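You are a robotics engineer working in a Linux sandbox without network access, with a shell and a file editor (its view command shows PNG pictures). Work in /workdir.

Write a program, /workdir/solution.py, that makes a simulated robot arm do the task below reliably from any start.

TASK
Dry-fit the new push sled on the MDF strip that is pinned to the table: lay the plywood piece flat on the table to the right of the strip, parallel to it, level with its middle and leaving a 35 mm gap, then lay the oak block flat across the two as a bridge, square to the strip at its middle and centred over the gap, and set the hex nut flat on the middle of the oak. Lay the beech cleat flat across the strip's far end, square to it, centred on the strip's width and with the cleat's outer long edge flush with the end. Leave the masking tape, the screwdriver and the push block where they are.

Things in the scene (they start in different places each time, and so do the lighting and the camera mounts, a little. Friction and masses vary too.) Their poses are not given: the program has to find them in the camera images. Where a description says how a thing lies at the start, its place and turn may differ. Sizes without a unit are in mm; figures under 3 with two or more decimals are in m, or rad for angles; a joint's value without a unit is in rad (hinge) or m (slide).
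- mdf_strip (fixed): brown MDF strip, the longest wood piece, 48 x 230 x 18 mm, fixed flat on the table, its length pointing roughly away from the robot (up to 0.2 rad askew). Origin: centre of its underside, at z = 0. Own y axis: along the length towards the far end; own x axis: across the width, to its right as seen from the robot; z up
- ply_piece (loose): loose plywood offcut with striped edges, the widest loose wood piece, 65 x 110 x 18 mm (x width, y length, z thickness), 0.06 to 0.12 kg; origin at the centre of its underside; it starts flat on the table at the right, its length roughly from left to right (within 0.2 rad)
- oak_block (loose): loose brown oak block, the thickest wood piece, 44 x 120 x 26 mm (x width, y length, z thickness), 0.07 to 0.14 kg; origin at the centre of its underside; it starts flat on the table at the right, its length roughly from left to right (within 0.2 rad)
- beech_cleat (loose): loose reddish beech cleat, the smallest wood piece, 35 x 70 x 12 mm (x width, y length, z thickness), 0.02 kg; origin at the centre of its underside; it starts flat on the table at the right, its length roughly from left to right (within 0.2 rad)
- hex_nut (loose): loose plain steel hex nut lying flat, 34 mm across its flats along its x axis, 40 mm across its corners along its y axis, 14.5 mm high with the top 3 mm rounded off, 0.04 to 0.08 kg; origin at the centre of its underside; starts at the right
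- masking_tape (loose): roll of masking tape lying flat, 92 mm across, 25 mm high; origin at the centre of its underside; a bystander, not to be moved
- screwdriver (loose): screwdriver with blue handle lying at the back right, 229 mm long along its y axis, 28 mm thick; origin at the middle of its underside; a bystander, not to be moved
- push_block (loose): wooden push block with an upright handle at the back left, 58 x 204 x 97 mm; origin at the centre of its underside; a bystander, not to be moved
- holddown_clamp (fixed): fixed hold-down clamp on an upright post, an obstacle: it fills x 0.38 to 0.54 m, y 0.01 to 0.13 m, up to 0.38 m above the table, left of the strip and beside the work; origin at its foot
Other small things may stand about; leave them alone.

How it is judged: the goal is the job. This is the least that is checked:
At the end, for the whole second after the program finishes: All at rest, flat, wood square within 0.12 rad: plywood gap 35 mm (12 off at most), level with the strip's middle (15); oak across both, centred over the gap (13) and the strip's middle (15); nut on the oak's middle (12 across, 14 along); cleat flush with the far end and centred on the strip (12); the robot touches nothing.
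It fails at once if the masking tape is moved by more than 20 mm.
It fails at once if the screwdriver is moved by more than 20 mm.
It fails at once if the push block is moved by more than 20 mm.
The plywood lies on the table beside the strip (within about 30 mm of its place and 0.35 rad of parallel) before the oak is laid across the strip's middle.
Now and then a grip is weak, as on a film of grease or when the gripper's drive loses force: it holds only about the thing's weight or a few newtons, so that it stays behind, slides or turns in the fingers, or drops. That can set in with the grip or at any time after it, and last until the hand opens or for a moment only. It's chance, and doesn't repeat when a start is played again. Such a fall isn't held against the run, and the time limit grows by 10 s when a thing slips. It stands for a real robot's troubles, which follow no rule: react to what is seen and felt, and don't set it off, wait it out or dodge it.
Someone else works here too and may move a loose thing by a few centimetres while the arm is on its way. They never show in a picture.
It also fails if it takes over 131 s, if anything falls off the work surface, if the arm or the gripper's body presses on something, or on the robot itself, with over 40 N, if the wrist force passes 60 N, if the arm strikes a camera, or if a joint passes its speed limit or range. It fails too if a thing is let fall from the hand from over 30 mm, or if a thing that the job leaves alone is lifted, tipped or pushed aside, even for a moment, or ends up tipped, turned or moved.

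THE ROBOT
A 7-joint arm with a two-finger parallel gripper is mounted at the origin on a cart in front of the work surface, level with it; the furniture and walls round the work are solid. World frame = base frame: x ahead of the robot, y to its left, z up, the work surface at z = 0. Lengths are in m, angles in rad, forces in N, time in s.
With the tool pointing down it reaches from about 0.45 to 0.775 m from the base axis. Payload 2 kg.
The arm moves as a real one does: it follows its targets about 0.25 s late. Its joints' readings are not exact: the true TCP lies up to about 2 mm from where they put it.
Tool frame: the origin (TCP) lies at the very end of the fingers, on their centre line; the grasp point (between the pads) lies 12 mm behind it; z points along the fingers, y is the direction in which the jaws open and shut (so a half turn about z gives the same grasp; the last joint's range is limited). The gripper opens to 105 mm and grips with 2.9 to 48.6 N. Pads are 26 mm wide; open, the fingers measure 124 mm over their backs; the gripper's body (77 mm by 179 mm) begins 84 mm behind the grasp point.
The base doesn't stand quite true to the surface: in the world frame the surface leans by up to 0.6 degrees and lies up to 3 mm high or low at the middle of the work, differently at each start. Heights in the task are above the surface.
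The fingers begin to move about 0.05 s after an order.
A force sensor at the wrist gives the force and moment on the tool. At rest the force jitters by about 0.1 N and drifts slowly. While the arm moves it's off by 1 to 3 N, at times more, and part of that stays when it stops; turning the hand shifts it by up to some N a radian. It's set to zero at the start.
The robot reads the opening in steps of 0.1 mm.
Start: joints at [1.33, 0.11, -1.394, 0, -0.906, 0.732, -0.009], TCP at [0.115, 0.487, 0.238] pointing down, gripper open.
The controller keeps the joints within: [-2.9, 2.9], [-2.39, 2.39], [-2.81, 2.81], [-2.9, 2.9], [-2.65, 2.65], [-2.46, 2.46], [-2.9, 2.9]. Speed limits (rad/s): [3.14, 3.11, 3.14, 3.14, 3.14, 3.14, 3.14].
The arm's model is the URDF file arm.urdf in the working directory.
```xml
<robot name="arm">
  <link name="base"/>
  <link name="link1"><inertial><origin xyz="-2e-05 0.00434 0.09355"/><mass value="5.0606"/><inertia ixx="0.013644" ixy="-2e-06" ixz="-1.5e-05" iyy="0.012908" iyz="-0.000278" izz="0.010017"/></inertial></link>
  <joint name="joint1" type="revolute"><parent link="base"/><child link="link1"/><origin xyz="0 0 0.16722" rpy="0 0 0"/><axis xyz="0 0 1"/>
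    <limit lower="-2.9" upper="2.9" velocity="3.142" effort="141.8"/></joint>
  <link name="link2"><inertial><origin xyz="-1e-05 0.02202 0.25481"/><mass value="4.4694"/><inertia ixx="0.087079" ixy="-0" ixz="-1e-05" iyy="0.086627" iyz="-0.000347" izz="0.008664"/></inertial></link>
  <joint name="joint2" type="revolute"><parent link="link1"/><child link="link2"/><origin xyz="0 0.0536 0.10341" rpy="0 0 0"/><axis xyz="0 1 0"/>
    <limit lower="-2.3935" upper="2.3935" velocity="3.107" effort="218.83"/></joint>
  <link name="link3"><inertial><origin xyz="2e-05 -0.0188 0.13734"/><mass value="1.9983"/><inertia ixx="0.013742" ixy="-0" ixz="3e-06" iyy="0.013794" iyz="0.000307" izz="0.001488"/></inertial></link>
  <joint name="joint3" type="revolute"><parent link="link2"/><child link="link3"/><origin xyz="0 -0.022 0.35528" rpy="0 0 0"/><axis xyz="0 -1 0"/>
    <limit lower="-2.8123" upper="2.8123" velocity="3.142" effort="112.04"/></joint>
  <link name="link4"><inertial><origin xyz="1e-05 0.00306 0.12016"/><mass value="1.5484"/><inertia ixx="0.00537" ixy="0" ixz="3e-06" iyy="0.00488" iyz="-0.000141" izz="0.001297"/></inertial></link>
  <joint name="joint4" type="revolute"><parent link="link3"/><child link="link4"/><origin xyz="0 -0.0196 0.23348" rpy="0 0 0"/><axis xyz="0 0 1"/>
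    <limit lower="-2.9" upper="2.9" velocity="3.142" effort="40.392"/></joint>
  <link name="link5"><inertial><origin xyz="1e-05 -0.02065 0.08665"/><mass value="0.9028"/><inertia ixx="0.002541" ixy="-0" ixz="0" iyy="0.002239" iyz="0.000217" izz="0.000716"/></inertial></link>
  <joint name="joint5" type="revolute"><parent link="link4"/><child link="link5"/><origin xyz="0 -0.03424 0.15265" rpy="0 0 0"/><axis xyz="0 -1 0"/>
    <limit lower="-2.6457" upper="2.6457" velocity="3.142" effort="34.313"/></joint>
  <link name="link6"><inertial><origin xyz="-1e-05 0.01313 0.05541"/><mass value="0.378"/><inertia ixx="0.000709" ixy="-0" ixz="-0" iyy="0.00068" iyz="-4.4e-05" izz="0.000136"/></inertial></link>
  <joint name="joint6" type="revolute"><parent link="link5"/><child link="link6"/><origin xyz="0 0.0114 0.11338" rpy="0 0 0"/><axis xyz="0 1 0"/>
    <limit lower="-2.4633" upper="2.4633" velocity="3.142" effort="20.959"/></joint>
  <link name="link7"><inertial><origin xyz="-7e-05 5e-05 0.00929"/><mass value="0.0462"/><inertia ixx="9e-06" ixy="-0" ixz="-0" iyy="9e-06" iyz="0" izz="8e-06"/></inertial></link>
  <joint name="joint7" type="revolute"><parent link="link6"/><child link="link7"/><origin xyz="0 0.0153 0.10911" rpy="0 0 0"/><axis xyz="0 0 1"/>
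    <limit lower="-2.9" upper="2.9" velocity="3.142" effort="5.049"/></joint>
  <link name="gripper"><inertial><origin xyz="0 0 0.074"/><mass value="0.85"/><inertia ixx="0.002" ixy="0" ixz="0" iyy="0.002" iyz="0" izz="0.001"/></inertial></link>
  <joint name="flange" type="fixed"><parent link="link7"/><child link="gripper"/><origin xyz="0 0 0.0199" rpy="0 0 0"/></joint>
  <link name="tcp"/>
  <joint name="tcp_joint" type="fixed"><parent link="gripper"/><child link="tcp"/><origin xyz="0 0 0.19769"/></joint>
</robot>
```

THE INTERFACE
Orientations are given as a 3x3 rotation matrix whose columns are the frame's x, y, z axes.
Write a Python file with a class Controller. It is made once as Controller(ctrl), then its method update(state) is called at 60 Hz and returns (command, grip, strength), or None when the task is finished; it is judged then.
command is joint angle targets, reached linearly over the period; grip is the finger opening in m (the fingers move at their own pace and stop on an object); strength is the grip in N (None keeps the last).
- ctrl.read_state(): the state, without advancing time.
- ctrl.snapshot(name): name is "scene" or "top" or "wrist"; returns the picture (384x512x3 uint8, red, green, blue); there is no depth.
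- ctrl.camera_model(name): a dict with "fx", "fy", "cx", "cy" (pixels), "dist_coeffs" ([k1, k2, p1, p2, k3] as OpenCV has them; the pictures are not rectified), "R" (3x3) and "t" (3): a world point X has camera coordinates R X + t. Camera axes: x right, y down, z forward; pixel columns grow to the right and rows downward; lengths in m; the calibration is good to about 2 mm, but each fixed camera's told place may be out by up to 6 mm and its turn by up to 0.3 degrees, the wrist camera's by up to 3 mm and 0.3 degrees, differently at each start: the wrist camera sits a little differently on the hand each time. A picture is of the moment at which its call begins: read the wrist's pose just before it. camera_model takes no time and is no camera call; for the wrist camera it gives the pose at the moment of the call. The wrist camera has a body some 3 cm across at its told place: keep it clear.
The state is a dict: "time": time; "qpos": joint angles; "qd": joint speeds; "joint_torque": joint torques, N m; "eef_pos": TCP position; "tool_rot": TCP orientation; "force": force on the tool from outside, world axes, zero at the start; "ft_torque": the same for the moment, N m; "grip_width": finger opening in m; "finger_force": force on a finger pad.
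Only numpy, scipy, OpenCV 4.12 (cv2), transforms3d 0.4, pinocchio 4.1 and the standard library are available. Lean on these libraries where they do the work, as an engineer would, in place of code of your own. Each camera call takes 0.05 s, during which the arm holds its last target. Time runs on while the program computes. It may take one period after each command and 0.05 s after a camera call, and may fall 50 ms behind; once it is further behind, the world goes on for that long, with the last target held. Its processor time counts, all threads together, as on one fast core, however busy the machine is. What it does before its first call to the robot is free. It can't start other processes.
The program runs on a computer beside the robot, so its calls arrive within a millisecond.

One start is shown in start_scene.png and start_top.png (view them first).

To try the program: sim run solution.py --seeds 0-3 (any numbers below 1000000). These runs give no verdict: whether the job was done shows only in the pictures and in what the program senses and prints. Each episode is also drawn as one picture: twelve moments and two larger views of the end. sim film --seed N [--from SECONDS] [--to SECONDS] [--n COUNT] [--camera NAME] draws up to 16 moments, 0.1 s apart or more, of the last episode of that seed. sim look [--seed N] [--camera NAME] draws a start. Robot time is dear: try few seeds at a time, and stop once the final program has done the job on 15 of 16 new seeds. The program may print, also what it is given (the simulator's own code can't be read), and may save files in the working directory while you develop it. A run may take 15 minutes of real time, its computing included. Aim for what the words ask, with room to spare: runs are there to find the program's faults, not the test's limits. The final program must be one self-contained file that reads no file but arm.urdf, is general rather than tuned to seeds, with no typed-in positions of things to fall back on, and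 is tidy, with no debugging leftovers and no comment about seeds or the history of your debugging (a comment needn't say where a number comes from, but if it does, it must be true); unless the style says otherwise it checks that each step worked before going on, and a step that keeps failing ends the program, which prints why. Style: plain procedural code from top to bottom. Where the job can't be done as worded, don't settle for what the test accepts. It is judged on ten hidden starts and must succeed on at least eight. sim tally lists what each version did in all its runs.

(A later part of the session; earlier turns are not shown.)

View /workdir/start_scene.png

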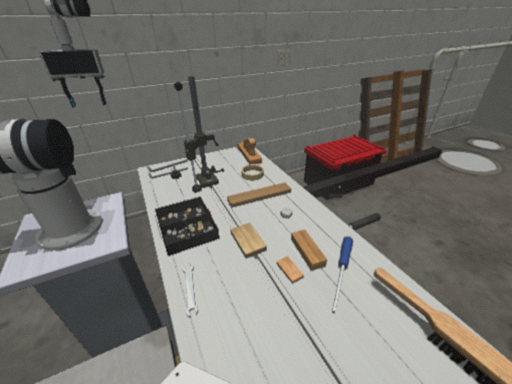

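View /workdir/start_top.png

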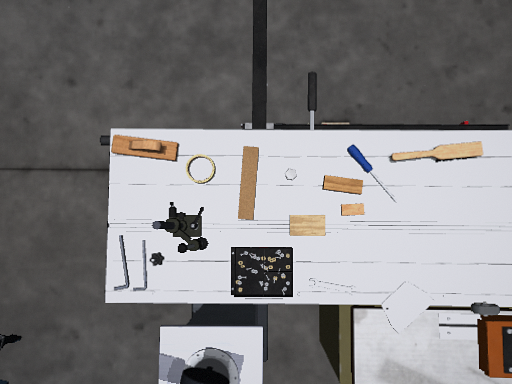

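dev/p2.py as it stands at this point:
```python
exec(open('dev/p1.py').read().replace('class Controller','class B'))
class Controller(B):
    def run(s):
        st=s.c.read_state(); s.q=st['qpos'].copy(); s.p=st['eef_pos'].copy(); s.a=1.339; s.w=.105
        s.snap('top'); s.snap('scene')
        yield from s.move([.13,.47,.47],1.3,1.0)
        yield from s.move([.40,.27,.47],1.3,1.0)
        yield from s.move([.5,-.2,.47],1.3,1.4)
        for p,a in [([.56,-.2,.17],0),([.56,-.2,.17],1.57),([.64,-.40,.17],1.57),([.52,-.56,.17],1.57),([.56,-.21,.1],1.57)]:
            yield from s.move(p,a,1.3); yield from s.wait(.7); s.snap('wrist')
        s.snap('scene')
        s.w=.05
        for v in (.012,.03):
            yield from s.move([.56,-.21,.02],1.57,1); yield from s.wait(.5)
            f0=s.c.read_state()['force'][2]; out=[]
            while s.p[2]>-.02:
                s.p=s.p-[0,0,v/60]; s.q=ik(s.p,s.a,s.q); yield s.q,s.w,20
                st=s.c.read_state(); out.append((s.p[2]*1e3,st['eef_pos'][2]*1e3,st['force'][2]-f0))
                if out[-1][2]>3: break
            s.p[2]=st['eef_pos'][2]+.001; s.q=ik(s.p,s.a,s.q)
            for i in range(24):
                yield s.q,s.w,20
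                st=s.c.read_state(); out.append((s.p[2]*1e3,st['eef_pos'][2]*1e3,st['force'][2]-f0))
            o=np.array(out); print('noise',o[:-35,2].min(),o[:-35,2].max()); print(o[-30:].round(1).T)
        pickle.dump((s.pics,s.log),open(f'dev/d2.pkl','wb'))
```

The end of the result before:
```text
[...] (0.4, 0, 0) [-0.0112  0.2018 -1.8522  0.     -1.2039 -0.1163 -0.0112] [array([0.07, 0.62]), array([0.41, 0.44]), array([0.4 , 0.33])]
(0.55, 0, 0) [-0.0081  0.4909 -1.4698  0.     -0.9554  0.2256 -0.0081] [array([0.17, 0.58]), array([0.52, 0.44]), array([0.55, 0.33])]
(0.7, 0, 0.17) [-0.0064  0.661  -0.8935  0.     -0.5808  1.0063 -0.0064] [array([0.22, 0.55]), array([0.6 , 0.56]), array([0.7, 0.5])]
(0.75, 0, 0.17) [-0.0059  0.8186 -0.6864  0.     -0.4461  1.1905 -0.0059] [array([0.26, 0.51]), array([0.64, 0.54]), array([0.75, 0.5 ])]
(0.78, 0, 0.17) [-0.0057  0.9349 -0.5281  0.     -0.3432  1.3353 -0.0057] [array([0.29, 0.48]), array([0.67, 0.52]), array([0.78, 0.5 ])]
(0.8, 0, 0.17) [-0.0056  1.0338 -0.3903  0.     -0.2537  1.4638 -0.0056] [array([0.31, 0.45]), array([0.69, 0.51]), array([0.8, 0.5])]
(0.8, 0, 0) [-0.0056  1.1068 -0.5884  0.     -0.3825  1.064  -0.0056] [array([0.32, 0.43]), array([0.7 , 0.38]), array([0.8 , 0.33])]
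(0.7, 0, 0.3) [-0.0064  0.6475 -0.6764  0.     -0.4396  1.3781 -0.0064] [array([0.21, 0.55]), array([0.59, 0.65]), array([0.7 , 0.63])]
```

```bash
cd /workdir; sim run dev/p2.py --seeds 8
python3 -c "
import cv2,numpy as np,pickle,glob
P,L=pickle.load(open('dev/d2.pkl','rb'))
P1,L=pickle.load(open(glob.glob('dev/d1_*')[0],'rb'))
c=[p[2][:,:,::-1] for p in P[2:]]
c[5]=cv2.resize(c[5][90:234,170:362],(512,384),interpolation=cv2.INTER_CUBIC)
def ch(im):
    l=np.log(im.astype(np.float32)+8); a=l[...,2]-l[...,1]; b=l[...,1]-l[...,0]
    return np.clip(np.dstack([b*0+60,b*350,a*450]),0,255).astype(np.uint8)
c+=[ch(c[1]),ch(c[2]),ch(P1[6][2][:,:,::-1])]
cv2.imwrite('m.png',np.vstack([np.hstack(c[i:i+3]) for i in range(0,9,3)]))
"
```

View /workdir/m.png

```text
seed 8: ran (21.92 s)
  peaks (forces smoothed over 0.04 s; joint_speed as a share of its limit): {'wrist_N': 33.63, 'joint_speed': 0.65}; upsets: ['ply_piece was moved 16 mm at 12.6 s']
  printed:
    noise -0.763290520595653 0.45545321058387717
    [[-3.4 -3.6 -3.8 -4.  -4.2 -4.4 -0.4 -0.4 -0.4 -0.4 -0.4 -0.4 -0.4 -0.4
      -0.4 -0.4 -0.4 -0.4 -0.4 -0.4 -0.4 -0.4 -0.4 -0.4 -0.4 -0.4 -0.4 -0.4
      -0.4 -0.4]
     [-0.5 -0.7 -0.9 -1.1 -1.3 -1.4 -1.4 -1.4 -1.4 -1.4 -1.4 -1.4 -1.4 -1.4
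      -1.4 -1.4 -1.4 -1.4 -1.4 -1.4 -1.4 -1.4 -1.4 -1.4 -1.4 -1.4 -1.4 -1.4
      -1.4 -1.4]
     [ 0.1  0.2 -0.2 -0.3 -0.3  8.3 11.6 11.  13.5 11.9 12.6 12.7 12.4 12.5
      12.4 12.5 12.4 12.4 12.5 12.5 12.5 12.4 12.5 12.4 12.5 12.4 12.5 12.4
      12.4 12.3]]
    noise -0.36087704300075546 1.3302726808428726
    [[-7.  -7.5 -8.  -8.5 -9.  -9.5 -0.4 -0.4 -0.4 -0.4 -0.4 -0.4 -0.4 -0.4
      -0.4 -0.4 -0.4 -0.4 -0.4 -0.4 -0.4 -0.4 -0.4 -0.4 -0.4 -0.4 -0.4 -0.4
      -0.4 -0.4]
     [ 1.   0.4 -0.1 -0.7 -1.3 -1.4 -1.5 -1.5 -1.5 -1.5 -1.5 -1.5 -1.5 -1.5
      -1.5 -1.5 -1.5 -1.5 -1.5 -1.5 -1.5 -1.5 -1.5 -1.5 -1.5 -1.5 -1.5 -1.5
      -1.5 -1.5]
     [ 0.4  0.2  0.1  0.5  0.2 17.3 35.3 28.9 35.2 33.6 33.5 34.4 33.7 33.9
      34.  34.  34.  33.8 34.  33.9 33.8 33.9 33.9 33.9 33.9 33.9 33.9 34.
      33.1 30.7]]
seed 8 drawn, picture: /workdir/pics/film_4_8.png
1 run
```

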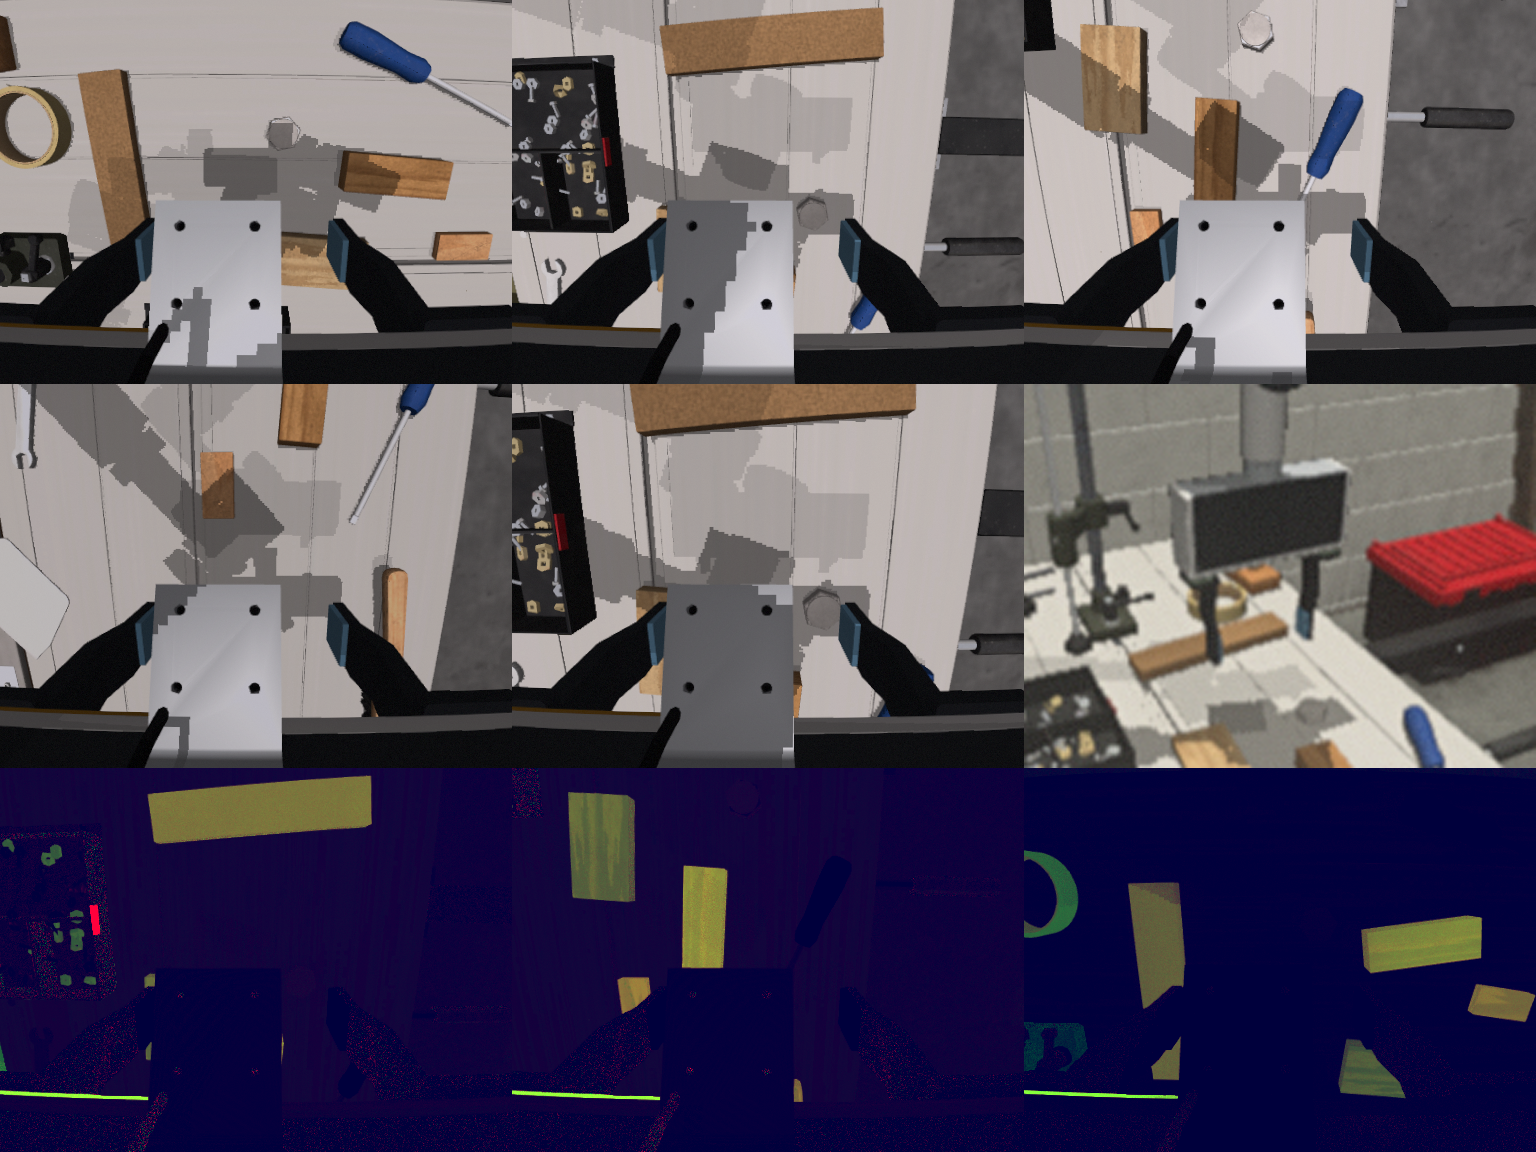

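```bash
cd /workdir; cat > solution.py <<'E'
"""Dry-fit the push sled on the MDF strip.

The top camera gives the rough layout. The wrist camera measures each piece just before it is
gripped and the whole assembly after every release. Heights are found by touch. The job is a
loop: take the first piece that is not in its place, clear what is in its way, lay it, look again.

A pose is (x, y, yaw of the thing's own x axis). Functions that move the arm are generators that
yield one command per control period.
"""
from collections import Counter
from types import SimpleNamespace

import cv2
import numpy as np
import pinocchio as pin
from scipy.optimize import least_squares, linprog

cv2.setNumThreads(1)

# The things: width, length, thickness.
SIZE = {
    "strip": (0.048, 0.230, 0.018),
    "ply": (0.065, 0.110, 0.018),
    "oak": (0.044, 0.120, 0.026),
    "nut": (0.034, 0.040, 0.0145),
    "cleat": (0.035, 0.070, 0.012),
}
ORDER = ("ply", "oak", "nut", "cleat")
GAP = 0.035
NUT_ROUNDING = 0.003
SCREWDRIVER_LENGTH = 0.229
CLAMP_LOW, CLAMP_HIGH = np.array([0.38, 0.01, 0.0]), np.array([0.54, 0.13, 0.38])
CLUTTER_HEIGHT = 0.04
PLACE_TOLERANCE, TURN_TOLERANCE = 0.006, 0.06
MAX_TRIES = 6

# The arm and the hand. The hand's yaw is the direction from the TCP to the wrist camera.
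PERIOD = 1 / 60
MAX_JOINT_SPEED = 2.6
ELBOW_SHARE = 0.65               # joint 5 bends this share of joint 3, which fixes the redundancy
NEAR_REACH, FAR_REACH = 0.45, 0.775
MAX_OPENING, PAD_WIDTH, FINGER_THICKNESS = 0.105, 0.026, 0.010
GRIP_FORCE, SOFT_GRIP_FORCE = 30.0, 4.0
TIP_HEIGHT = 0.002               # fingertips above the underside of a gripped piece
FREE_SPEED, CARRY_SPEED, TURN_SPEED = 0.5, 0.25, 2.0
WARY_SPEED, TOUCH_SPEED, TOUCH_FORCE = 0.022, 0.011, 3.5
LOOK_YAW = np.pi / 2
CLOSE_HEIGHT, WIDE_HEIGHT = 0.08, 0.21
LEFT_OF_CLAMP, RIGHT_OF_CLAMP = (0.36, 0.30, 0.45), (0.50, -0.25, 0.45)

# Pictures and maps.
CLEAR_WRIST_ROWS = 187           # the hand hides the wrist picture below this row
WOOD_CHROMA = 0.35
MAP_ORIGIN, MAP_SHAPE, MAP_STEP = np.array([0.25, -0.75]), (425, 300), 0.002


class Stop(Exception):
    """The job cannot go on."""


class Dropped(Exception):
    """The piece has left the fingers."""


# ---------------------------------------------------------------- geometry

def wrap(angle, period):
    return (angle + period / 2) % period - period / 2


def turn(angle):
    return pin.rpy.rpyToMatrix(0.0, 0.0, float(angle))


def to_world(pose, points):
    return np.asarray(points) @ turn(pose[2])[:2, :2].T + pose[:2]


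def to_own(pose, points):
    return (np.asarray(points) - pose[:2]) @ turn(pose[2])[:2, :2]


def symmetry(name):
    return np.pi / 3 if name == "nut" else np.pi


def rectangle(width, length):
    return np.array([[1, -1], [1, 1], [-1, 1], [-1, -1]]) * [width / 2, length / 2]


def outline(name):
    """Corners in the thing's own frame, anticlockwise."""
    if name != "nut":
        return rectangle(*SIZE[name][:2])
    angles = np.pi / 6 + np.arange(6) * np.pi / 3
    return SIZE[name][0] / np.sqrt(3) * np.c_[np.cos(angles), np.sin(angles)]


def edge_height(name):
    return SIZE[name][2] - (NUT_ROUNDING if name == "nut" else 0.0)


def edge_points(corners, spacing):
    """Points along a polygon, and the outward normal at each."""
    points, normals = [], []
    for a, b in zip(corners, np.roll(corners, -1, axis=0)):
        length = np.linalg.norm(b - a)
        count = int(np.ceil(length / spacing))
        points.append(a + np.outer((np.arange(count) + 0.5) / count, b - a))
        normals.append(np.tile([(b - a)[1] / length, (a - b)[0] / length], (count, 1)))
    return np.vstack(points), np.vstack(normals)


def area_points(name, inset):
    """A grid over the thing's underside that keeps `inset` away from its edges."""
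    half = np.array(SIZE[name][:2]) / 2 - inset
    x, y = np.meshgrid(*[np.linspace(-h, h, int(h / 0.002) + 2) for h in half])
    points = np.c_[x.ravel(), y.ravel()]
    return points[covers(name, np.zeros(3), points, 1e-6 - inset)]


def covers(name, pose, points, margin=0.0):
    """Which of the points lie within the thing's footprint, grown by the margin."""
    middles, normals = edge_points(outline(name), 1.0)
    return (to_own(pose, points) @ normals.T - (middles * normals).sum(1)).max(1) <= margin


def overlap(name, pose, other, other_pose, margin):
    return covers(other, other_pose, to_world(pose, area_points(name, 0.0)), margin).any()


# ---------------------------------------------------------------- what lies where
# bot.poses is ordered by the time of laying: a thing can only rest on those before it.

def things_before(bot, name):
    names = list(bot.poses)
    return names[:names.index(name)] if name in names else names


def things_on(bot, name):
    later = list(bot.poses)[len(things_before(bot, name)) + 1:]
    return [n for n in later if overlap(n, bot.poses[n], name, bot.poses[name], -0.004)]


def resting_frame(bot, name, pose, supports=None):
    """The thing's frame at rest: its underside is the lowest plane that clears its supports."""
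    points = to_world(pose, area_points(name, 0.003))
    heights = np.zeros(len(points))
    for other in things_before(bot, name) if supports is None else supports:
        under = covers(other, bot.poses[other], points)
        frame = bot.frames[other]
        normal = frame.rotation[:, 2]
        top = (normal @ frame.translation + SIZE[other][2] - points @ normal[:2]) / normal[2]
        heights[under] = np.maximum(heights, top)[under]
    slope, z = np.zeros(2), heights.max()
    if np.ptp(heights) > 1e-4:
        rows = np.c_[points - pose[:2], np.ones(len(points))]
        *slope, z = linprog([0, 0, 1], -rows, -heights, bounds=(None, None)).x
    lean = pin.Quaternion.FromTwoVectors(np.array([0, 0, 1.0]), np.array([-slope[0], -slope[1], 1]))
    return pin.SE3(lean.matrix() @ turn(pose[2]), np.array([pose[0], pose[1], z]))


def set_pose(bot, name, pose):
    bot.poses[name] = np.array(pose)
    bot.frames[name] = resting_frame(bot, name, bot.poses[name])


def corners_3d(name, frame):
    flat = outline(name)
    own = np.vstack([np.c_[flat, np.full(len(flat), z)] for z in (0.0, SIZE[name][2])])
    return own @ frame.rotation.T + frame.translation


def cells(points):
    """Map column and row of world points."""
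    index = np.rint((np.asarray(points) - MAP_ORIGIN) / MAP_STEP).astype(np.int32)
    return np.clip(index, 0, np.array(MAP_SHAPE[::-1]) - 1).astype(np.int32)


def map_points():
    rows, columns = np.indices(MAP_SHAPE)
    return MAP_ORIGIN + MAP_STEP * np.dstack([columns, rows])


def map_values(grid, points):
    columns, rows = cells(points).T
    return grid[rows, columns]


def height_map(bot, without=None):
    heights = bot.clutter * np.float32(CLUTTER_HEIGHT)
    for name, frame in bot.frames.items():
        if name != without:
            corners = corners_3d(name, frame)
            layer = np.zeros_like(heights)
            cv2.fillConvexPoly(layer, cv2.convexHull(cells(corners[:, :2])), corners[:, 2].max())
            heights = np.maximum(heights, layer)
    return heights


def room_map(occupied):
    """Distance to the nearest occupied cell; negative inside occupied ground."""
    outside, inside = (cv2.distanceTransform(mask.astype(np.uint8), cv2.DIST_L2, 5)
                       for mask in (~occupied, occupied))
    return (outside - inside) * MAP_STEP


def highest_along(heights, start, end, radius):
    swept = np.zeros(MAP_SHAPE, np.uint8)
    cv2.line(swept, cells(start).tolist(), cells(end).tolist(), 1, int(2 * radius / MAP_STEP))
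    return float(heights[swept > 0].max())


def surface_level(bot, xy):
    """Height of the table near a point, from the touches so far."""
    if not bot.touches:
        return 0.0
    touches = np.array(bot.touches)
    weights = 1 / (((touches[:, :2] - xy) ** 2).sum(1) + 0.03 ** 2)
    return np.average(touches[:, 2], weights=weights)


# ---------------------------------------------------------------- vision

def take_view(bot, camera):
    """An undistorted picture as log(R/G), log(G/B) and log brightness, relative to the table."""
    model = bot.ctrl.camera_model(camera)
    tool = np.array(bot.ctrl.read_state()["tool_rot"])
    picture = bot.ctrl.snapshot(camera)
    K = np.array([[model["fx"], 0, model["cx"]], [0, model["fy"], model["cy"]], [0, 0, 1]])
    R, distortion = np.array(model["R"]), np.array(model["dist_coeffs"])
    valid = np.full(picture.shape[:2], 255, np.uint8)
    if camera == "wrist":
        valid[CLEAR_WRIST_ROWS:] = 0
    centre = -R.T @ model["t"] + (tool @ bot.wrist_shift if camera == "wrist" else bot.top_shift)
    valid = cv2.undistort(valid, K, distortion) == 255
    r, g, b = cv2.split(np.log(cv2.undistort(picture, K, distortion).astype(np.float32) + 8))
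    colour = np.dstack([r - g, g - b, (r + g + b) / 3])
    sample = colour[::4, ::4][valid[::4, ::4]]
    sample = sample[np.abs(sample[:, 0] + sample[:, 1]) < WOOD_CHROMA]
    colour -= np.median(sample[sample[:, 2] >= np.percentile(sample[:, 2], 70)], axis=0)
    return SimpleNamespace(colour=colour, valid=valid, centre=centre, tool=tool,
                           P=K @ np.c_[R, -R @ centre])


def project(view, points):
    scaled = points @ view.P[:, :3].T + view.P[:, 3]
    return scaled[:, :2] / scaled[:, 2:]


def sample_at(image, pixels):
    pixels = np.atleast_3d(pixels) if pixels.ndim == 3 else pixels[None]
    return cv2.remap(image.astype(np.float32), pixels.astype(np.float32), None, cv2.INTER_LINEAR)


def plan_view(view, image, z, origin=MAP_ORIGIN, shape=MAP_SHAPE, step=MAP_STEP):
    """The image resampled on a level grid at height z: columns along x, rows along y."""
    grid = np.array([[step, 0, origin[0]], [0, step, origin[1]], [0, 0, z], [0, 0, 1]])
    return cv2.warpPerspective(image.astype(np.float32), view.P @ grid, shape[::-1],
                               flags=cv2.INTER_LINEAR | cv2.WARP_INVERSE_MAP)


def contrast_image(view, name):
    """Wood shows by its colour, which shadows hardly change; the nut needs brightness too."""
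    return view.colour * np.float32([1, 1, 1.5 if name == "nut" else 0.3])


def usable_pixels(bot, view, name):
    usable = view.valid.astype(np.uint8)
    for other in things_on(bot, name) if name in bot.poses else []:
        pixels = project(view, corners_3d(other, bot.frames[other]))
        cv2.fillConvexPoly(usable, cv2.convexHull(np.rint(pixels).astype(np.int32)), 0)
    return cv2.erode(usable, np.ones((5, 5), np.uint8), borderValue=0)


def colour_likeness(bot, name, colour):
    difference = colour[..., :2] - bot.colours[name]
    return np.exp(-(difference ** 2).sum(-1) / (2 * 0.13 ** 2))


def silhouette(view, name, frame):
    """Points of the thing's outline as the camera sees it, and their outward normals."""
    points, normals = edge_points(outline(name), 0.003)
    facing = ((frame.actInv(view.centre)[:2] - points) * normals).sum(1) > 0
    points = np.c_[points, np.where(facing, 0.0, edge_height(name))]
    return points @ frame.rotation.T + frame.translation, normals @ frame.rotation[:, :2].T


def share_in_view(bot, view, name):
    points, _ = silhouette(view, name, bot.frames[name])
    return sample_at(usable_pixels(bot, view, name), project(view, points)).mean()


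def match_outline(bot, view, name, centre, radius, z, count, allowed=None):
    """The best few poses around `centre`, by correlating the outline and colour at every turn."""
    step = 0.0015 if name == "nut" else 0.0025
    half = int(np.hypot(*SIZE[name][:2]) / 2 / step) + 1
    reach = int(radius / step) + half
    origin, shape = centre - reach * step, (2 * reach + 1,) * 2
    usable, contrast, colour = (plan_view(view, image, z, origin, shape, step) for image in (
        usable_pixels(bot, view, name), contrast_image(view, name), view.colour))
    usable = cv2.erode((usable > 0.99).astype(np.float32), np.ones((3, 3), np.uint8))
    contrast = cv2.GaussianBlur(contrast, (0, 0), 0.7)
    gx, gy = (cv2.Sobel(contrast, cv2.CV_32F, *order, scale=1 / 8) for order in ((1, 0), (0, 1)))
    xx, yy, xy = (gx * gx).sum(2), (gy * gy).sum(2), (gx * gy).sum(2)
    weight = usable / (xx + yy + 0.04 ** 2)
    likeness = (colour_likeness(bot, name, colour) * usable).astype(np.float32)
    layers = ((xx - yy) * weight, 2 * xy * weight, usable, likeness, usable)

    points, normals = edge_points(outline(name), step / 2)
    best, best_yaw = np.zeros(shape, np.float32), np.zeros(shape)
    for yaw in np.arange(0, symmetry(name) - 1e-6, np.pi / 30):
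        turned = np.array([0, 0, yaw])
        spots = tuple(np.rint(to_world(turned, points) / step + half).astype(int).T[::-1])
        doubled = 2 * (np.arctan2(normals[:, 1], normals[:, 0]) + yaw)
        kernels = np.zeros((5, 2 * half + 1, 2 * half + 1), np.float32)
        for kernel, values in zip(kernels, (np.cos(doubled), np.sin(doubled), 1.0)):
            np.add.at(kernel, spots, values / len(points))
        corners = np.rint(to_world(turned, 0.9 * outline(name)) / step + half).astype(np.int32)
        cv2.fillConvexPoly(kernels[3], corners, 1)
        kernels[3:] = kernels[3] / kernels[3].sum()
        cos, sin, edge_seen, alike, area_seen = (
            cv2.filter2D(layer, -1, kernel, borderType=cv2.BORDER_CONSTANT)
            for layer, kernel in zip(layers, kernels))
        score = (cos + sin) / np.maximum(edge_seen, 0.6) * alike / np.maximum(area_seen, 0.5)
        best_yaw[score > best] = yaw
        best = np.maximum(best, score)

    rows, columns = np.indices(shape)
    places = origin + step * np.dstack([columns, rows])
    best[np.linalg.norm(places - centre, axis=2) > radius] = 0
    if allowed is not None:
        best *= map_values(allowed, places.reshape(-1, 2)).reshape(shape)
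    poses = []
    while len(poses) < count and best.max() > 0.1:
        peak = np.unravel_index(best.argmax(), shape)
        poses.append(np.r_[places[peak], best_yaw[peak]])
        best[np.linalg.norm(places - places[peak], axis=2) < 0.008] = 0
    return poses


def fit_outline(bot, view, name, pose, fit_height=False):
    """Refine a pose on the picture's edges. The fit's quality runs from 0 to 1."""
    contrast = cv2.GaussianBlur(contrast_image(view, name), (0, 0), 0.6)
    usable = usable_pixels(bot, view, name)
    pose, rise = np.array(pose), 0.0
    for span in (5.0, 3.0, 2.0):
        frame = resting_frame(bot, name, pose)
        frame.translation[2] += rise
        points, normals = silhouette(view, name, frame)
        pixels = project(view, points)
        across = project(view, points + 0.001 * normals) - pixels
        across /= np.linalg.norm(across, axis=1, keepdims=True)
        seen = sample_at(usable, pixels)[0] > 0.99
        if seen.mean() < 0.3:
            return SimpleNamespace(pose=pose, quality=0.0)
        points, pixels, across = points[seen], pixels[seen], across[seen]
        offsets = np.arange(-span - 1, span + 1.1, 0.25)
        profiles = sample_at(contrast, pixels[:, None] + offsets[None, :, None] * across[:, None])
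        steps = np.linalg.norm(profiles[:, 8:] - profiles[:, :-8], axis=2)
        offsets = offsets[4:-4]
        peaks = (steps * np.exp(-0.5 * (offsets / span) ** 2)).argmax(1)
        strength = np.clip(steps[np.arange(len(peaks)), peaks] / 0.12, 0, 1) ** 2
        edges = pixels + offsets[peaks, None] * across

        def misfit(change):
            shift = np.array([change[0], change[1], change[3] * fit_height])
            moved = (points - frame.translation) @ turn(change[2]).T + frame.translation + shift
            return ((project(view, moved) - edges) * across).sum(1)

        change = least_squares(lambda c: np.r_[strength * misfit(c), c * [50, 50, 2, 50]],
                               np.zeros(4), loss="cauchy", f_scale=0.7, ftol=1e-3,
                               x_scale=[1, 1, 20, 5]).x
        pose += change[:3]
        rise += change[3] * fit_height
    edge_support = np.mean(strength * (np.abs(misfit(change)) < 1.3))
    face = area_points(name, 0.005)
    face = np.c_[face, np.full(len(face), SIZE[name][2])] @ frame.rotation.T + frame.translation
    face_pixels = project(view, face)
    face_seen = sample_at(usable, face_pixels)[0] > 0.99
    if not face_seen.any():
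        return SimpleNamespace(pose=pose, quality=0.0)
    colours = sample_at(view.colour, face_pixels)[0][face_seen]
    alike = np.mean(colour_likeness(bot, name, colours) > 0.4)
    return SimpleNamespace(pose=pose, rise=rise, quality=edge_support * alike,
                           colour=np.median(colours[:, :2], axis=0))


def locate(bot, view, name, radius):
    """Update a thing's pose from a view, if it shows within `radius` of where it was."""
    pose = bot.poses[name]
    fit = fit_outline(bot, view, name, pose)
    if fit.quality < 0.85:
        z = bot.frames[name].translation[2] + edge_height(name)
        guesses = match_outline(bot, view, name, pose[:2], radius, z, 3)
        fit = max([fit] + [fit_outline(bot, view, name, guess) for guess in guesses],
                  key=lambda f: f.quality)
    if fit.quality < 0.6:
        bot.unsure.add(name)
        return False
    set_pose(bot, name, fit.pose)
    bot.colours[name] = fit.colour
    bot.unsure.discard(name)
    return True


def find_wood(bot, view):
    """Pick out the four wood pieces in the top view by their size."""
    colour = plan_view(view, view.colour, SIZE["strip"][2])
    wood = (colour[..., 0] + colour[..., 1] > WOOD_CHROMA) & (colour[..., 2] > -1.3)
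    wood = cv2.morphologyEx(wood.astype(np.uint8), cv2.MORPH_OPEN, np.ones((5, 5), np.uint8))
    blobs = []
    for contour in cv2.findContours(wood, cv2.RETR_EXTERNAL, cv2.CHAIN_APPROX_SIMPLE)[0]:
        middle, (a, b), degrees = cv2.minAreaRect(contour)
        xy = MAP_ORIGIN + MAP_STEP * np.array(middle)
        if xy[1] < CLAMP_LOW[1] and cv2.contourArea(contour) > 0.75 * a * b:
            yaw = np.radians(degrees if a < b else degrees + 90)
            blobs.append((np.r_[xy, yaw], MAP_STEP * np.sort([a, b])))
    for name in ("strip", "ply", "oak", "cleat"):
        errors = [np.abs(size - SIZE[name][:2]).sum() for _, size in blobs]
        if not errors or min(errors) > 0.025:
            raise Stop(f"the {name} is not to be seen from above")
        pose, _ = blobs.pop(int(np.argmin(errors)))
        face = to_world(pose, area_points(name, 0.006))
        bot.colours[name] = np.median(map_values(colour, face)[:, :2], axis=0)
        set_pose(bot, name, fit_outline(bot, view, name, pose).pose)


def find_clutter(bot, view):
    """Map everything dark or coloured that is not one of the pieces."""
    colour = plan_view(view, view.colour, 0.015)
    chroma = colour[..., 0] + colour[..., 1]
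    clutter = ((np.abs(chroma) > WOOD_CHROMA) | (colour[..., 2] < -0.9)).astype(np.uint8)
    for name, pose in bot.poses.items():
        grown = rectangle(SIZE[name][0] + 0.016, SIZE[name][1] + 0.016)
        cv2.fillConvexPoly(clutter, cells(to_world(pose, grown)), 0)
    clutter = cv2.morphologyEx(clutter, cv2.MORPH_CLOSE, np.ones((3, 3), np.uint8))
    clutter = cv2.morphologyEx(clutter, cv2.MORPH_OPEN, np.ones((5, 5), np.uint8))

    # The screwdriver's grey shaft continues its blue handle, on the side that shows more edges.
    blue = ((chroma < -2 * WOOD_CHROMA) & (clutter > 0)).astype(np.uint8)
    count, labels, stats, _ = cv2.connectedComponentsWithStats(blue)
    if count > 1:
        handle = map_points()[labels == 1 + stats[1:, cv2.CC_STAT_AREA].argmax()]
        middle = handle.mean(0)
        axis = np.linalg.svd(handle - middle, full_matrices=False)[2][0]
        half = np.ptp(handle @ axis) / 2
        edges = cv2.morphologyEx(colour[..., 2], cv2.MORPH_GRADIENT, np.ones((5, 5), np.uint8))
        along = np.linspace(half, SCREWDRIVER_LENGTH - half, 40)
        shaft = max((middle + np.outer(along, side * axis) for side in (1, -1)),
                    key=lambda line: np.percentile(map_values(edges, line), 25))
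        cv2.polylines(clutter, [cells(shaft)], False, 1, 4)
    bot.clutter = clutter


def candidates_from_above(bot, view, name):
    """Likely poses of a loose thing anywhere within reach right of the strip, the best first."""
    points = map_points()
    right = to_own(bot.poses["strip"], points)[..., 0] > -0.06
    reachable = np.abs(np.linalg.norm(points, axis=2) - (NEAR_REACH + FAR_REACH) / 2) < 0.19
    allowed = right & reachable & (room_map(bot.clutter > 0) > 0.015)
    middle, radius = cv2.minEnclosingCircle(points[allowed].astype(np.float32))
    return match_outline(bot, view, name, np.array(middle), radius, edge_height(name), 3, allowed)


# ---------------------------------------------------------------- motion

def hand_rotation(yaw):
    return turn(yaw) @ np.diag([-1.0, 1.0, -1.0])


def hand_yaw(rotation):
    return np.arctan2(-rotation[1, 0], -rotation[0, 0])


def yaw_is_usable(hand):
    """Of two grasps half a turn apart, just one passes: it keeps the last joint in range."""
    azimuth = np.arctan2(hand.translation[1], hand.translation[0])
    return 0 <= min(2.3, azimuth + 2.7) - hand_yaw(hand.rotation) < np.pi


def solve_joints(bot, hand):
    q, share = bot.q.copy(), np.array([0, 0, -ELBOW_SHARE, 0, 1, 0, 0])
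    for _ in range(20):
        pin.framesForwardKinematics(bot.model, bot.data, q)
        now = bot.data.oMf[bot.tcp]
        error = np.r_[hand.translation - now.translation,
                      pin.log3(hand.rotation @ now.rotation.T), -share @ q]
        if np.abs(error).max() < 1e-5:
            break
        J = pin.computeFrameJacobian(bot.model, bot.data, q, bot.tcp, pin.LOCAL_WORLD_ALIGNED)
        q += np.linalg.lstsq(np.vstack([J, share]), error, rcond=1e-6)[0]
    in_range = (np.abs(q) < bot.model.upperPositionLimit - 0.03).all()
    if np.abs(error).max() > 1e-3 or q[2] > -0.15 or not in_range:
        raise Stop(f"the hand cannot reach {hand.translation.round(3)}")
    return q


def command(bot, hand):
    """Send the hand's next pose, over several periods if a joint would go too fast."""
    start, goal = bot.q, solve_joints(bot, hand)
    count = max(1, int(np.ceil(np.abs(goal - start).max() / (MAX_JOINT_SPEED * PERIOD))))
    bot.hand = hand
    for i in range(1, count + 1):
        bot.q = start + (goal - start) * i / count
        yield bot.q, bot.opening, bot.strength
    if bot.held and bot.state["grip_width"] < bot.held - 0.008:
        raise Dropped


def wait(bot, seconds, until=lambda: False):
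    for _ in range(round(seconds / PERIOD)):
        yield from command(bot, bot.hand)
        if until():
            return


def settle(bot):
    """Wait for the lagging arm to arrive."""
    def arrived():
        turned = pin.log3(bot.hand.rotation.T @ bot.state["tool_rot"])
        return (np.linalg.norm(bot.state["eef_pos"] - bot.hand.translation) < 0.0015
                and np.linalg.norm(turned) < 0.015)
    yield from wait(bot, 1.2, arrived)


def check_clamp(hand):
    body = [(x, y, -0.096) for x in (-0.039, 0.039) for y in (-0.09, 0, 0.09)]
    points = np.array(body + [(-0.09, 0, -0.16), (0, 0, 0)]) @ hand.rotation.T + hand.translation
    if ((points > CLAMP_LOW - 0.005) & (points < CLAMP_HIGH + 0.005)).all(1).any():
        raise Stop("the hand would strike the clamp")


def move(bot, position, rotation=None, speed=FREE_SPEED):
    """Move the hand on a straight line with a minimum-jerk profile."""
    start = bot.hand
    goal = pin.SE3(start.rotation if rotation is None else rotation, np.array(position, float))
    check_clamp(goal)
    shift = goal.translation - start.translation
    spin = hand_yaw(goal.rotation) - hand_yaw(start.rotation)
    lean = pin.log3((turn(spin) @ start.rotation).T @ goal.rotation)
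    distance = np.linalg.norm(shift)
    seconds = max(1.875 * distance / speed, 1.875 * abs(spin) / TURN_SPEED,
                  2.0 * np.sqrt(distance), 3 * np.linalg.norm(lean), PERIOD)
    for u in np.linspace(0, 1, int(seconds / PERIOD) + 2)[1:]:
        s = u ** 3 * (10 - 15 * u + 6 * u * u)
        yield from command(bot, pin.SE3(turn(s * spin) @ start.rotation @ pin.exp3(s * lean),
                                        start.translation + s * shift))


def at_height(bot, z):
    return pin.SE3(bot.hand.rotation, np.r_[bot.hand.translation[:2], z])


def rise_to(bot, z, speed=FREE_SPEED):
    if z > bot.hand.translation[2]:
        yield from move(bot, at_height(bot, z).translation, speed=speed)


def feel_down(bot, expected, lowest, force=TOUCH_FORCE):
    """Go down slowly, slowest near the expected contact. Returns the height touched, or None."""
    unloaded = bot.state["force"][2]
    while bot.state["eef_pos"][2] > lowest + 0.0007:
        z = bot.hand.translation[2]
        if z <= lowest:
            yield from wait(bot, 0.5, lambda: bot.state["force"][2] - unloaded > force
                            or bot.state["eef_pos"][2] <= lowest + 0.0007)
        else:
            speed = WARY_SPEED if z > expected + 0.005 else TOUCH_SPEED
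            yield from command(bot, at_height(bot, z - speed * PERIOD))
        if bot.state["force"][2] - unloaded > force:
            touched = bot.state["eef_pos"][2]
            yield from command(bot, at_height(bot, touched + 0.005))
            yield from wait(bot, 0.25, lambda: bot.state["force"][2] - unloaded < force / 2)
            yield from command(bot, at_height(bot, touched))
            return touched
        if z <= lowest:
            break
    return None


def open_fingers(bot, opening):
    bot.held, bot.opening, bot.strength = None, min(opening, MAX_OPENING), GRIP_FORCE
    yield from wait(bot, 1.0, lambda: abs(bot.state["grip_width"] - bot.opening) < 0.001)


# ---------------------------------------------------------------- looking

def go_and_look(bot, xy, z, yaw=LOOK_YAW):
    """Take a wrist view with the TCP over xy, or as near to it as the arm reaches."""
    y = np.clip(xy[1], -0.65, 0.0)
    x = np.clip(xy[0], np.sqrt(max(0.4 ** 2 - y ** 2, 0.0)), np.sqrt(FAR_REACH ** 2 - y ** 2))
    yield from rise_to(bot, CLOSE_HEIGHT)
    yield from move(bot, (x, y, z), hand_rotation(yaw))
    yield from settle(bot)
    return take_view(bot, "wrist")


def update_from(bot, view, wanted=None, radius=0.06):
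    """Update the wanted thing and every other loose thing that shows well."""
    for name in list(bot.poses):
        if name == wanted:
            locate(bot, view, name, radius)
        elif name != "strip" and share_in_view(bot, view, name) > 0.65:
            locate(bot, view, name, 0.06)


def site_viewpoint(bot):
    return to_world(bot.poses["strip"], [0.0, 0.0]) + [0.0, -0.15]


def inspect_site(bot):
    view = yield from go_and_look(bot, site_viewpoint(bot), WIDE_HEIGHT)
    update_from(bot, view)


def calibrate(bot):
    """Measure the fixed strip with the hand turned two ways, which shows the cameras' errors."""
    from_above = bot.poses["strip"]
    views = []
    for yaw in (0.0, LOOK_YAW):
        views.append((yield from go_and_look(bot, site_viewpoint(bot), WIDE_HEIGHT, yaw)))
    if not locate(bot, views[1], "strip", 0.04):
        raise Stop("the wrist camera does not see the strip")
    whole = fit_outline(bot, views[1], "strip", bot.poses["strip"], fit_height=True)
    views[0].P[:, 3] += whole.rise * views[0].P[:, 2]
    part = fit_outline(bot, views[0], "strip", whole.pose)
    shift = np.linalg.solve((views[0].tool - views[1].tool)[:2, :2], (whole.pose - part.pose)[:2])
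    if part.quality < 0.6 or np.linalg.norm(shift) > 0.01:
        raise Stop("the two wrist views of the strip disagree")
    bot.wrist_shift = np.r_[shift, whole.rise]
    xy = whole.pose[:2] + views[1].tool[:2, :2] @ shift
    bot.top_shift = np.r_[xy - from_above[:2], 0.0]
    bot.clutter = cv2.warpAffine(bot.clutter, np.c_[np.eye(2), bot.top_shift[:2] / MAP_STEP],
                                 MAP_SHAPE[::-1], flags=cv2.INTER_NEAREST)
    set_pose(bot, "strip", np.r_[xy, wrap(whole.pose[2] + np.pi / 2, np.pi) - np.pi / 2])
    for name in ORDER:
        set_pose(bot, name, bot.poses[name] + bot.top_shift)


def look_wide(bot, name):
    view = yield from go_and_look(bot, bot.poses[name][:2] - [0.0, 0.1], WIDE_HEIGHT)
    update_from(bot, view, name, 0.12)
    return name not in bot.unsure


def search(bot, name):
    """Find a thing that is not where it was thought to be: nearby first, then from above."""
    if (yield from look_wide(bot, name)):
        return
    for waypoint in (RIGHT_OF_CLAMP, LEFT_OF_CLAMP):
        yield from move(bot, waypoint)
    yield from settle(bot)
    guesses = candidates_from_above(bot, take_view(bot, "top"), name)
    yield from move(bot, RIGHT_OF_CLAMP)
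    for guess in guesses:
        set_pose(bot, name, guess)
        if (yield from look_wide(bot, name)):
            return
    raise Stop(f"the {name} cannot be found lying flat")


def look_close(bot, name):
    """Measure a piece from just beside it, following it if it has been moved."""
    for _ in range(4):
        before = bot.poses[name]
        right_end = corners_3d(name, bot.frames[name])[:, 1].min()
        y = max(right_end - 0.035, before[1] - 0.07)
        view = yield from go_and_look(bot, (before[0], y), CLOSE_HEIGHT)
        update_from(bot, view, name)
        if name in bot.unsure:
            yield from search(bot, name)
        elif np.linalg.norm((bot.poses[name] - before)[:2]) < 0.01:
            return
    raise Stop(f"the {name} cannot be measured from close by")


# ---------------------------------------------------------------- planning

def goal_pose(bot, name):
    strip = bot.poses["strip"]
    edge = SIZE["strip"][0] / 2
    if name == "ply":
        return np.r_[to_world(strip, [edge + GAP + SIZE["ply"][0] / 2, 0]), strip[2]]
    if name == "oak":
        return np.r_[to_world(strip, [edge + GAP / 2, 0]), strip[2] + np.pi / 2]
    if name == "nut":
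        return np.r_[bot.poses["oak"][:2], strip[2] + np.pi / 2]
    along = (SIZE["strip"][1] - SIZE["cleat"][0]) / 2
    return np.r_[to_world(strip, [0, along]), strip[2] + np.pi / 2]


def goal_height(name):
    return {"ply": 0.0, "nut": SIZE["strip"][2] + SIZE["oak"][2]}.get(name, SIZE["strip"][2])


def place_error(bot, name):
    """How far a piece is off across and along the strip, and in turn."""
    strip, pose, goal = bot.poses["strip"], bot.poses[name], goal_pose(bot, name)
    turned = 0.0 if name == "nut" else wrap(pose[2] - goal[2], np.pi)
    return np.r_[to_own(strip, pose[:2]) - to_own(strip, goal[:2]), turned]


def in_place(bot, name):
    frame = bot.frames[name]
    return ((np.abs(place_error(bot, name)) < [PLACE_TOLERANCE] * 2 + [TURN_TOLERANCE]).all()
            and abs(frame.translation[2] - goal_height(name)) < 0.002
            and frame.rotation[2, 2] > 0.999)


def finger_points(opening):
    """Outlines of both fingertips in the tool's frame."""
    tip, _ = edge_points(rectangle(PAD_WIDTH, FINGER_THICKNESS), 0.004)
    points = np.vstack([tip + [0, side * (opening + FINGER_THICKNESS) / 2] for side in (1, -1)])
    return np.c_[points, np.zeros(len(points))]


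def finger_room(room, hand, opening):
    points = finger_points(opening) @ hand.rotation.T + hand.translation
    return map_values(room, points[:, :2]).min()


def choose_grasp(bot, name):
    """The grasp with room for the fingers that is nearest to the piece's middle."""
    frame, (width, length, _) = bot.frames[name], SIZE[name]
    lean = pin.log3(frame.rotation @ turn(-bot.poses[name][2]))
    lean *= min(1.0, 0.3 / max(np.linalg.norm(lean), 1e-9))
    frame = pin.SE3(pin.exp3(lean) @ turn(bot.poses[name][2]), frame.translation)
    room = room_map(height_map(bot, name) > frame.translation[2] + 0.010)
    if name == "nut":
        ways = [(np.pi / 2 + k * np.pi / 3, width, 0.0) for k in range(6)]
    else:
        shifts = np.arange(-3, 4) * length / 14
        ways = [(yaw, width, s) for yaw in (np.pi / 2, -np.pi / 2) for s in shifts]
        if length < MAX_OPENING - 0.02:
            ways += [(0.0, length, 0.0), (np.pi, length, 0.0)]
    grasps = []
    for yaw, span, shift in ways:
        offset = pin.SE3(hand_rotation(yaw), np.array([0.0, shift, TIP_HEIGHT]))
        hand = frame * offset
        if not yaw_is_usable(hand):
            continue
        awkward = 0.1 * abs(shift) + 0.002 * abs(hand_yaw(hand.rotation) - LOOK_YAW)
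        for slack in (0.009, 0.006, 0.004, 0.0025):
            free = min(slack, finger_room(room, hand, span + 2 * slack))
            grasps.append(SimpleNamespace(hand=hand, offset=offset, span=span, free=free,
                                          opening=span + 2 * slack, merit=free - awkward))
    return max(grasps, key=lambda grasp: grasp.merit)


def parking_pose(bot, name):
    """The nearest free spot on the table that is clear of the sled."""
    occupied = (height_map(bot, name) > 0).astype(np.uint8)
    for other in ("ply", "cleat"):
        cv2.fillConvexPoly(occupied, cells(to_world(goal_pose(bot, other), outline(other))), 1)
    points = map_points()
    reach = np.linalg.norm(points, axis=2)
    usable = ((reach > NEAR_REACH + 0.03) & (reach < FAR_REACH - 0.03)
              & (to_own(bot.poses["strip"], points)[..., 0] > 0.1))
    spare = room_map(occupied > 0) - np.hypot(*SIZE[name][:2]) / 2
    distance = np.linalg.norm(points - bot.poses[name][:2], axis=2)
    merit = np.where(usable & (spare > 0.008), np.minimum(spare, 0.035) - 0.05 * distance, -np.inf)
    if not np.isfinite(merit.max()):
        raise Stop(f"there is no room to set the {name} aside")
    return np.r_[points[np.unravel_index(merit.argmax(), MAP_SHAPE)], 0.0]


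def thing_in_the_way(bot, name):
    """A loose thing that lies on the piece, or on or too near the piece's place."""
    for other in reversed(things_on(bot, name)):
        return other
    goal = goal_pose(bot, name)
    fingers = rectangle(SIZE[name][0] + 0.044, PAD_WIDTH + 0.012)
    for other in reversed(list(bot.poses)):
        if other in (name, "strip"):
            continue
        if corners_3d(other, bot.frames[other])[:, 2].max() < goal_height(name) + 0.002:
            continue
        pose = bot.poses[other]
        by_fingers = covers(other, pose, to_world(goal, edge_points(fingers, 0.004)[0])).any()
        if by_fingers or overlap(name, goal, other, pose, 0.010):
            return other
    return None


# ---------------------------------------------------------------- handling

def pick_up(bot, name, grasp):
    """Close the fingers on a piece. Returns whether they hold it."""
    xy, rotation = grasp.hand.translation[:2], grasp.hand.rotation
    heights = height_map(bot)
    level = surface_level(bot, xy)
    bot.opening = grasp.opening
    over = highest_along(heights, bot.hand.translation[:2], xy, grasp.opening / 2 + 0.02) + 0.025
    yield from move(bot, np.r_[xy, over + level], rotation)
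    hover = highest_along(heights, xy, xy, grasp.opening / 2 + 0.015) + 0.008
    yield from move(bot, np.r_[xy, hover + level])
    yield from settle(bot)

    on_table = bot.frames[name].translation[2] < 0.001
    base = grasp.hand.translation[2] - TIP_HEIGHT + level
    touched = yield from feel_down(bot, base, base + (-0.008 if on_table else TIP_HEIGHT))
    if touched is not None:
        if touched > base + 0.008:
            print(f"the fingers met something above the {name}")
            return False
        if on_table:
            bot.touches.append([*xy, touched])
        yield from command(bot, at_height(bot, touched + TIP_HEIGHT))
        yield from wait(bot, 0.2)

    bot.opening = 0.0
    yield from wait(bot, 1.0, lambda: bot.state["finger_force"] > GRIP_FORCE / 2)
    yield from wait(bot, 0.15)
    width = bot.state["grip_width"]
    if not -0.003 < width - grasp.span < 0.007:
        print(f"the fingers closed to {width * 1000:.0f} mm, which is not the {name}")
        yield from open_fingers(bot, grasp.opening)
        return False
    bot.held = width
    return True


def lay_down(bot, name, grasp, pose):
    """Carry the held piece low over what is in between, and set it down by touch."""
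    frame = resting_frame(bot, name, pose, [n for n in bot.poses if n != name])
    hands = [frame * pin.SE3(turn(k * symmetry(name)), np.zeros(3)) * grasp.offset
             for k in range(round(2 * np.pi / symmetry(name)))]
    hand = min(hands, key=lambda h: (not yaw_is_usable(h), abs(hand_yaw(h.rotation) - LOOK_YAW)))
    xy, start = hand.translation[:2], bot.hand.translation[:2]
    level = surface_level(bot, xy)
    heights = height_map(bot, name)
    sweep = np.hypot(*SIZE[name][:2]) / 2 + abs(grasp.offset.translation[1]) + 0.012

    # A piece that slides down in the fingers, by its thickness at most, still clears everything.
    carry = highest_along(heights, start, xy, sweep) + SIZE[name][2] + 0.006 + level
    yield from rise_to(bot, max(carry, bot.hand.translation[2] + 0.02), CARRY_SPEED)
    yield from wait(bot, 0.2)
    yield from move(bot, np.r_[xy, carry], hand.rotation, CARRY_SPEED)
    yield from settle(bot)

    expected = hand.translation[2] + level
    touched = yield from feel_down(bot, expected, expected - 0.008)
    if touched is not None and touched > expected + 0.006:
        print(f"the {name} has shifted in the fingers; easing it flat")
        bot.strength = SOFT_GRIP_FORCE
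        yield from wait(bot, 0.3)
        yield from feel_down(bot, expected, expected, 12.0)
    elif touched is not None:
        bot.touches.append([*xy, touched - hand.translation[2]])
    room = room_map(heights > frame.translation[2] + 0.004)
    slack = np.clip(finger_room(room, hand, grasp.span) - 0.002, 0.002, 0.007)
    yield from open_fingers(bot, bot.held + 2 * slack)


def shift_piece(bot, name, to_goal):
    """One try at taking a piece to its place or out of the way, and a look at the result."""
    bot.tries[name] += 1
    if bot.tries[name] > MAX_TRIES:
        raise Stop(f"the {name} is still not right after {MAX_TRIES} tries")
    yield from look_close(bot, name)
    if things_on(bot, name) or (to_goal and thing_in_the_way(bot, name)):
        return
    grasp = choose_grasp(bot, name)
    if grasp.free < -0.002:
        yield from make_room(bot, name, grasp)
        return
    pose = goal_pose(bot, name) if to_goal else parking_pose(bot, name)
    if not (yield from pick_up(bot, name, grasp)):
        yield from search(bot, name)
        return
    try:
        yield from lay_down(bot, name, grasp, pose)
    except Dropped:
        print(f"the {name} slipped out of the fingers")
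        hand = pin.SE3(np.array(bot.state["tool_rot"]), np.array(bot.state["eef_pos"]))
        bot.held, bot.opening = None, grasp.opening
        yield from move(bot, hand.translation, speed=CARRY_SPEED)
        frame = hand * grasp.offset.inverse()
        pose = np.r_[frame.translation[:2], np.arctan2(frame.rotation[1, 0], frame.rotation[0, 0])]
        to_goal = False
    del bot.poses[name]
    set_pose(bot, name, pose)
    bot.unsure.add(name)
    if to_goal:
        yield from inspect_site(bot)


def make_room(bot, name, grasp):
    """Set aside the loose neighbour that keeps the fingers from a piece."""
    tips = (finger_points(grasp.opening) @ grasp.hand.rotation.T + grasp.hand.translation)[:, :2]
    for other in ORDER:
        if other != name and covers(other, bot.poses[other], tips, 0.002).any():
            yield from set_aside(bot, other)
            return
    raise Stop(f"the {name} cannot be gripped without disturbing something else")


def set_aside(bot, name):
    """Move a thing, or first what lies on it, out of the way; the cleat can go to its place."""
    while things_on(bot, name):
        name = things_on(bot, name)[-1]
    print(f"the {name} is in the way")
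    yield from shift_piece(bot, name, name == "cleat" and not thing_in_the_way(bot, name))


# ---------------------------------------------------------------- the job

def survey(bot):
    view = take_view(bot, "top")
    find_wood(bot, view)
    find_clutter(bot, view)
    guesses = candidates_from_above(bot, view, "nut")
    if not guesses:
        raise Stop("the nut is not to be seen from above")
    set_pose(bot, "nut", guesses[0])


def dry_fit(bot):
    survey(bot)
    yield from move(bot, LEFT_OF_CLAMP, hand_rotation(0.7), speed=0.7)
    yield from move(bot, RIGHT_OF_CLAMP, hand_rotation(0.0), speed=0.7)
    yield from calibrate(bot)
    yield from inspect_site(bot)
    while True:
        for name in ORDER:
            if name in bot.unsure:
                yield from search(bot, name)
        waiting = [name for name in ORDER if not in_place(bot, name)]
        if not waiting:
            yield from inspect_site(bot)
            if not bot.unsure and all(in_place(bot, name) for name in ORDER):
                return
        elif blocker := thing_in_the_way(bot, waiting[0]):
            yield from set_aside(bot, blocker)
        else:
            yield from shift_piece(bot, waiting[0], True)


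def run(bot):
    try:
        yield from dry_fit(bot)
    except Stop as reason:
        print(f"stopped: {reason}")
        return
    for name in ORDER:
        across, along, turned = place_error(bot, name)
        print(f"{name} is in place: off by {across * 1000:+.1f} mm across the strip, "
              f"{along * 1000:+.1f} mm along it, {turned:+.3f} rad")


class Controller:
    def __init__(self, ctrl):
        model = pin.buildModelFromUrdf("arm.urdf")
        state = ctrl.read_state()
        self.bot = SimpleNamespace(
            ctrl=ctrl, state=state, model=model, data=model.createData(),
            tcp=model.getFrameId("tcp"), q=np.array(state["qpos"]),
            hand=pin.SE3(np.array(state["tool_rot"]), np.array(state["eef_pos"])),
            opening=MAX_OPENING, strength=GRIP_FORCE, held=None,
            wrist_shift=np.zeros(3), top_shift=np.zeros(3), touches=[],
            poses={}, frames={}, colours={"nut": np.zeros(2)}, clutter=None,
            unsure=set(), tries=Counter())
        self.script = run(self.bot)

    def update(self, state):
        self.bot.state = state
        return next(self.script, None)
E
cat > dev/top.py <<'E'
import sys,pickle,time,glob; sys.path.insert(0,'.')
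from solution import *
P,L=pickle.load(open('dev/d2.pkl','rb'))
class C:
    def __init__(s,m,im,st): s.m,s.im,s.st=m,im,st
    def read_state(s): return s.st
    def camera_model(s,n): return s.m
    def snapshot(s,n): return s.im
out=[]
for i in list(range(1,7))+list(range(9,33)):
    im=cv2.imread(f'pics/look_{i}.png')[:,:,::-1].copy()
    b=Controller(C(P[0][1],im,P[0][3])).bot
    t=time.process_time()
    try: survey(b)
    except Stop as e: print(i,e); continue
    t=time.process_time()-t
    v=take_view(b,'top'); g=candidates_from_above(b,v,'nut')
    print(i,round(t,2),[round(fit_outline(b,v,'nut',x).quality,2) for x in g],[round(choose_grasp(b,n).free*1e3) for n in ORDER],{k:c.round(2).tolist() for k,c in b.colours.items() if k!='nut'})
    pv=plan_view(v,im,0.018).astype(np.uint8); pv[b.clutter>0,0]=255
    for n,p in b.poses.items(): cv2.polylines(pv,[cells(to_world(p,outline(n)))],True,(0,255,0))
    for x in g[1:]: cv2.circle(pv,cells(x[:2]).tolist(),2,(255,0,255))
    out.append(np.ascontiguousarray(pv.transpose(1,0,2)[::-1,::-1,::-1])[20:270,30:370])
while len(out)%5: out.append(out[0]*0)
cv2.imwrite('m.png',np.vstack([np.hstack(out[i:i+5]) for i in range(0,len(out),5)]))
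E
OMP_NUM_THREADS=1 python3 dev/top.py
```

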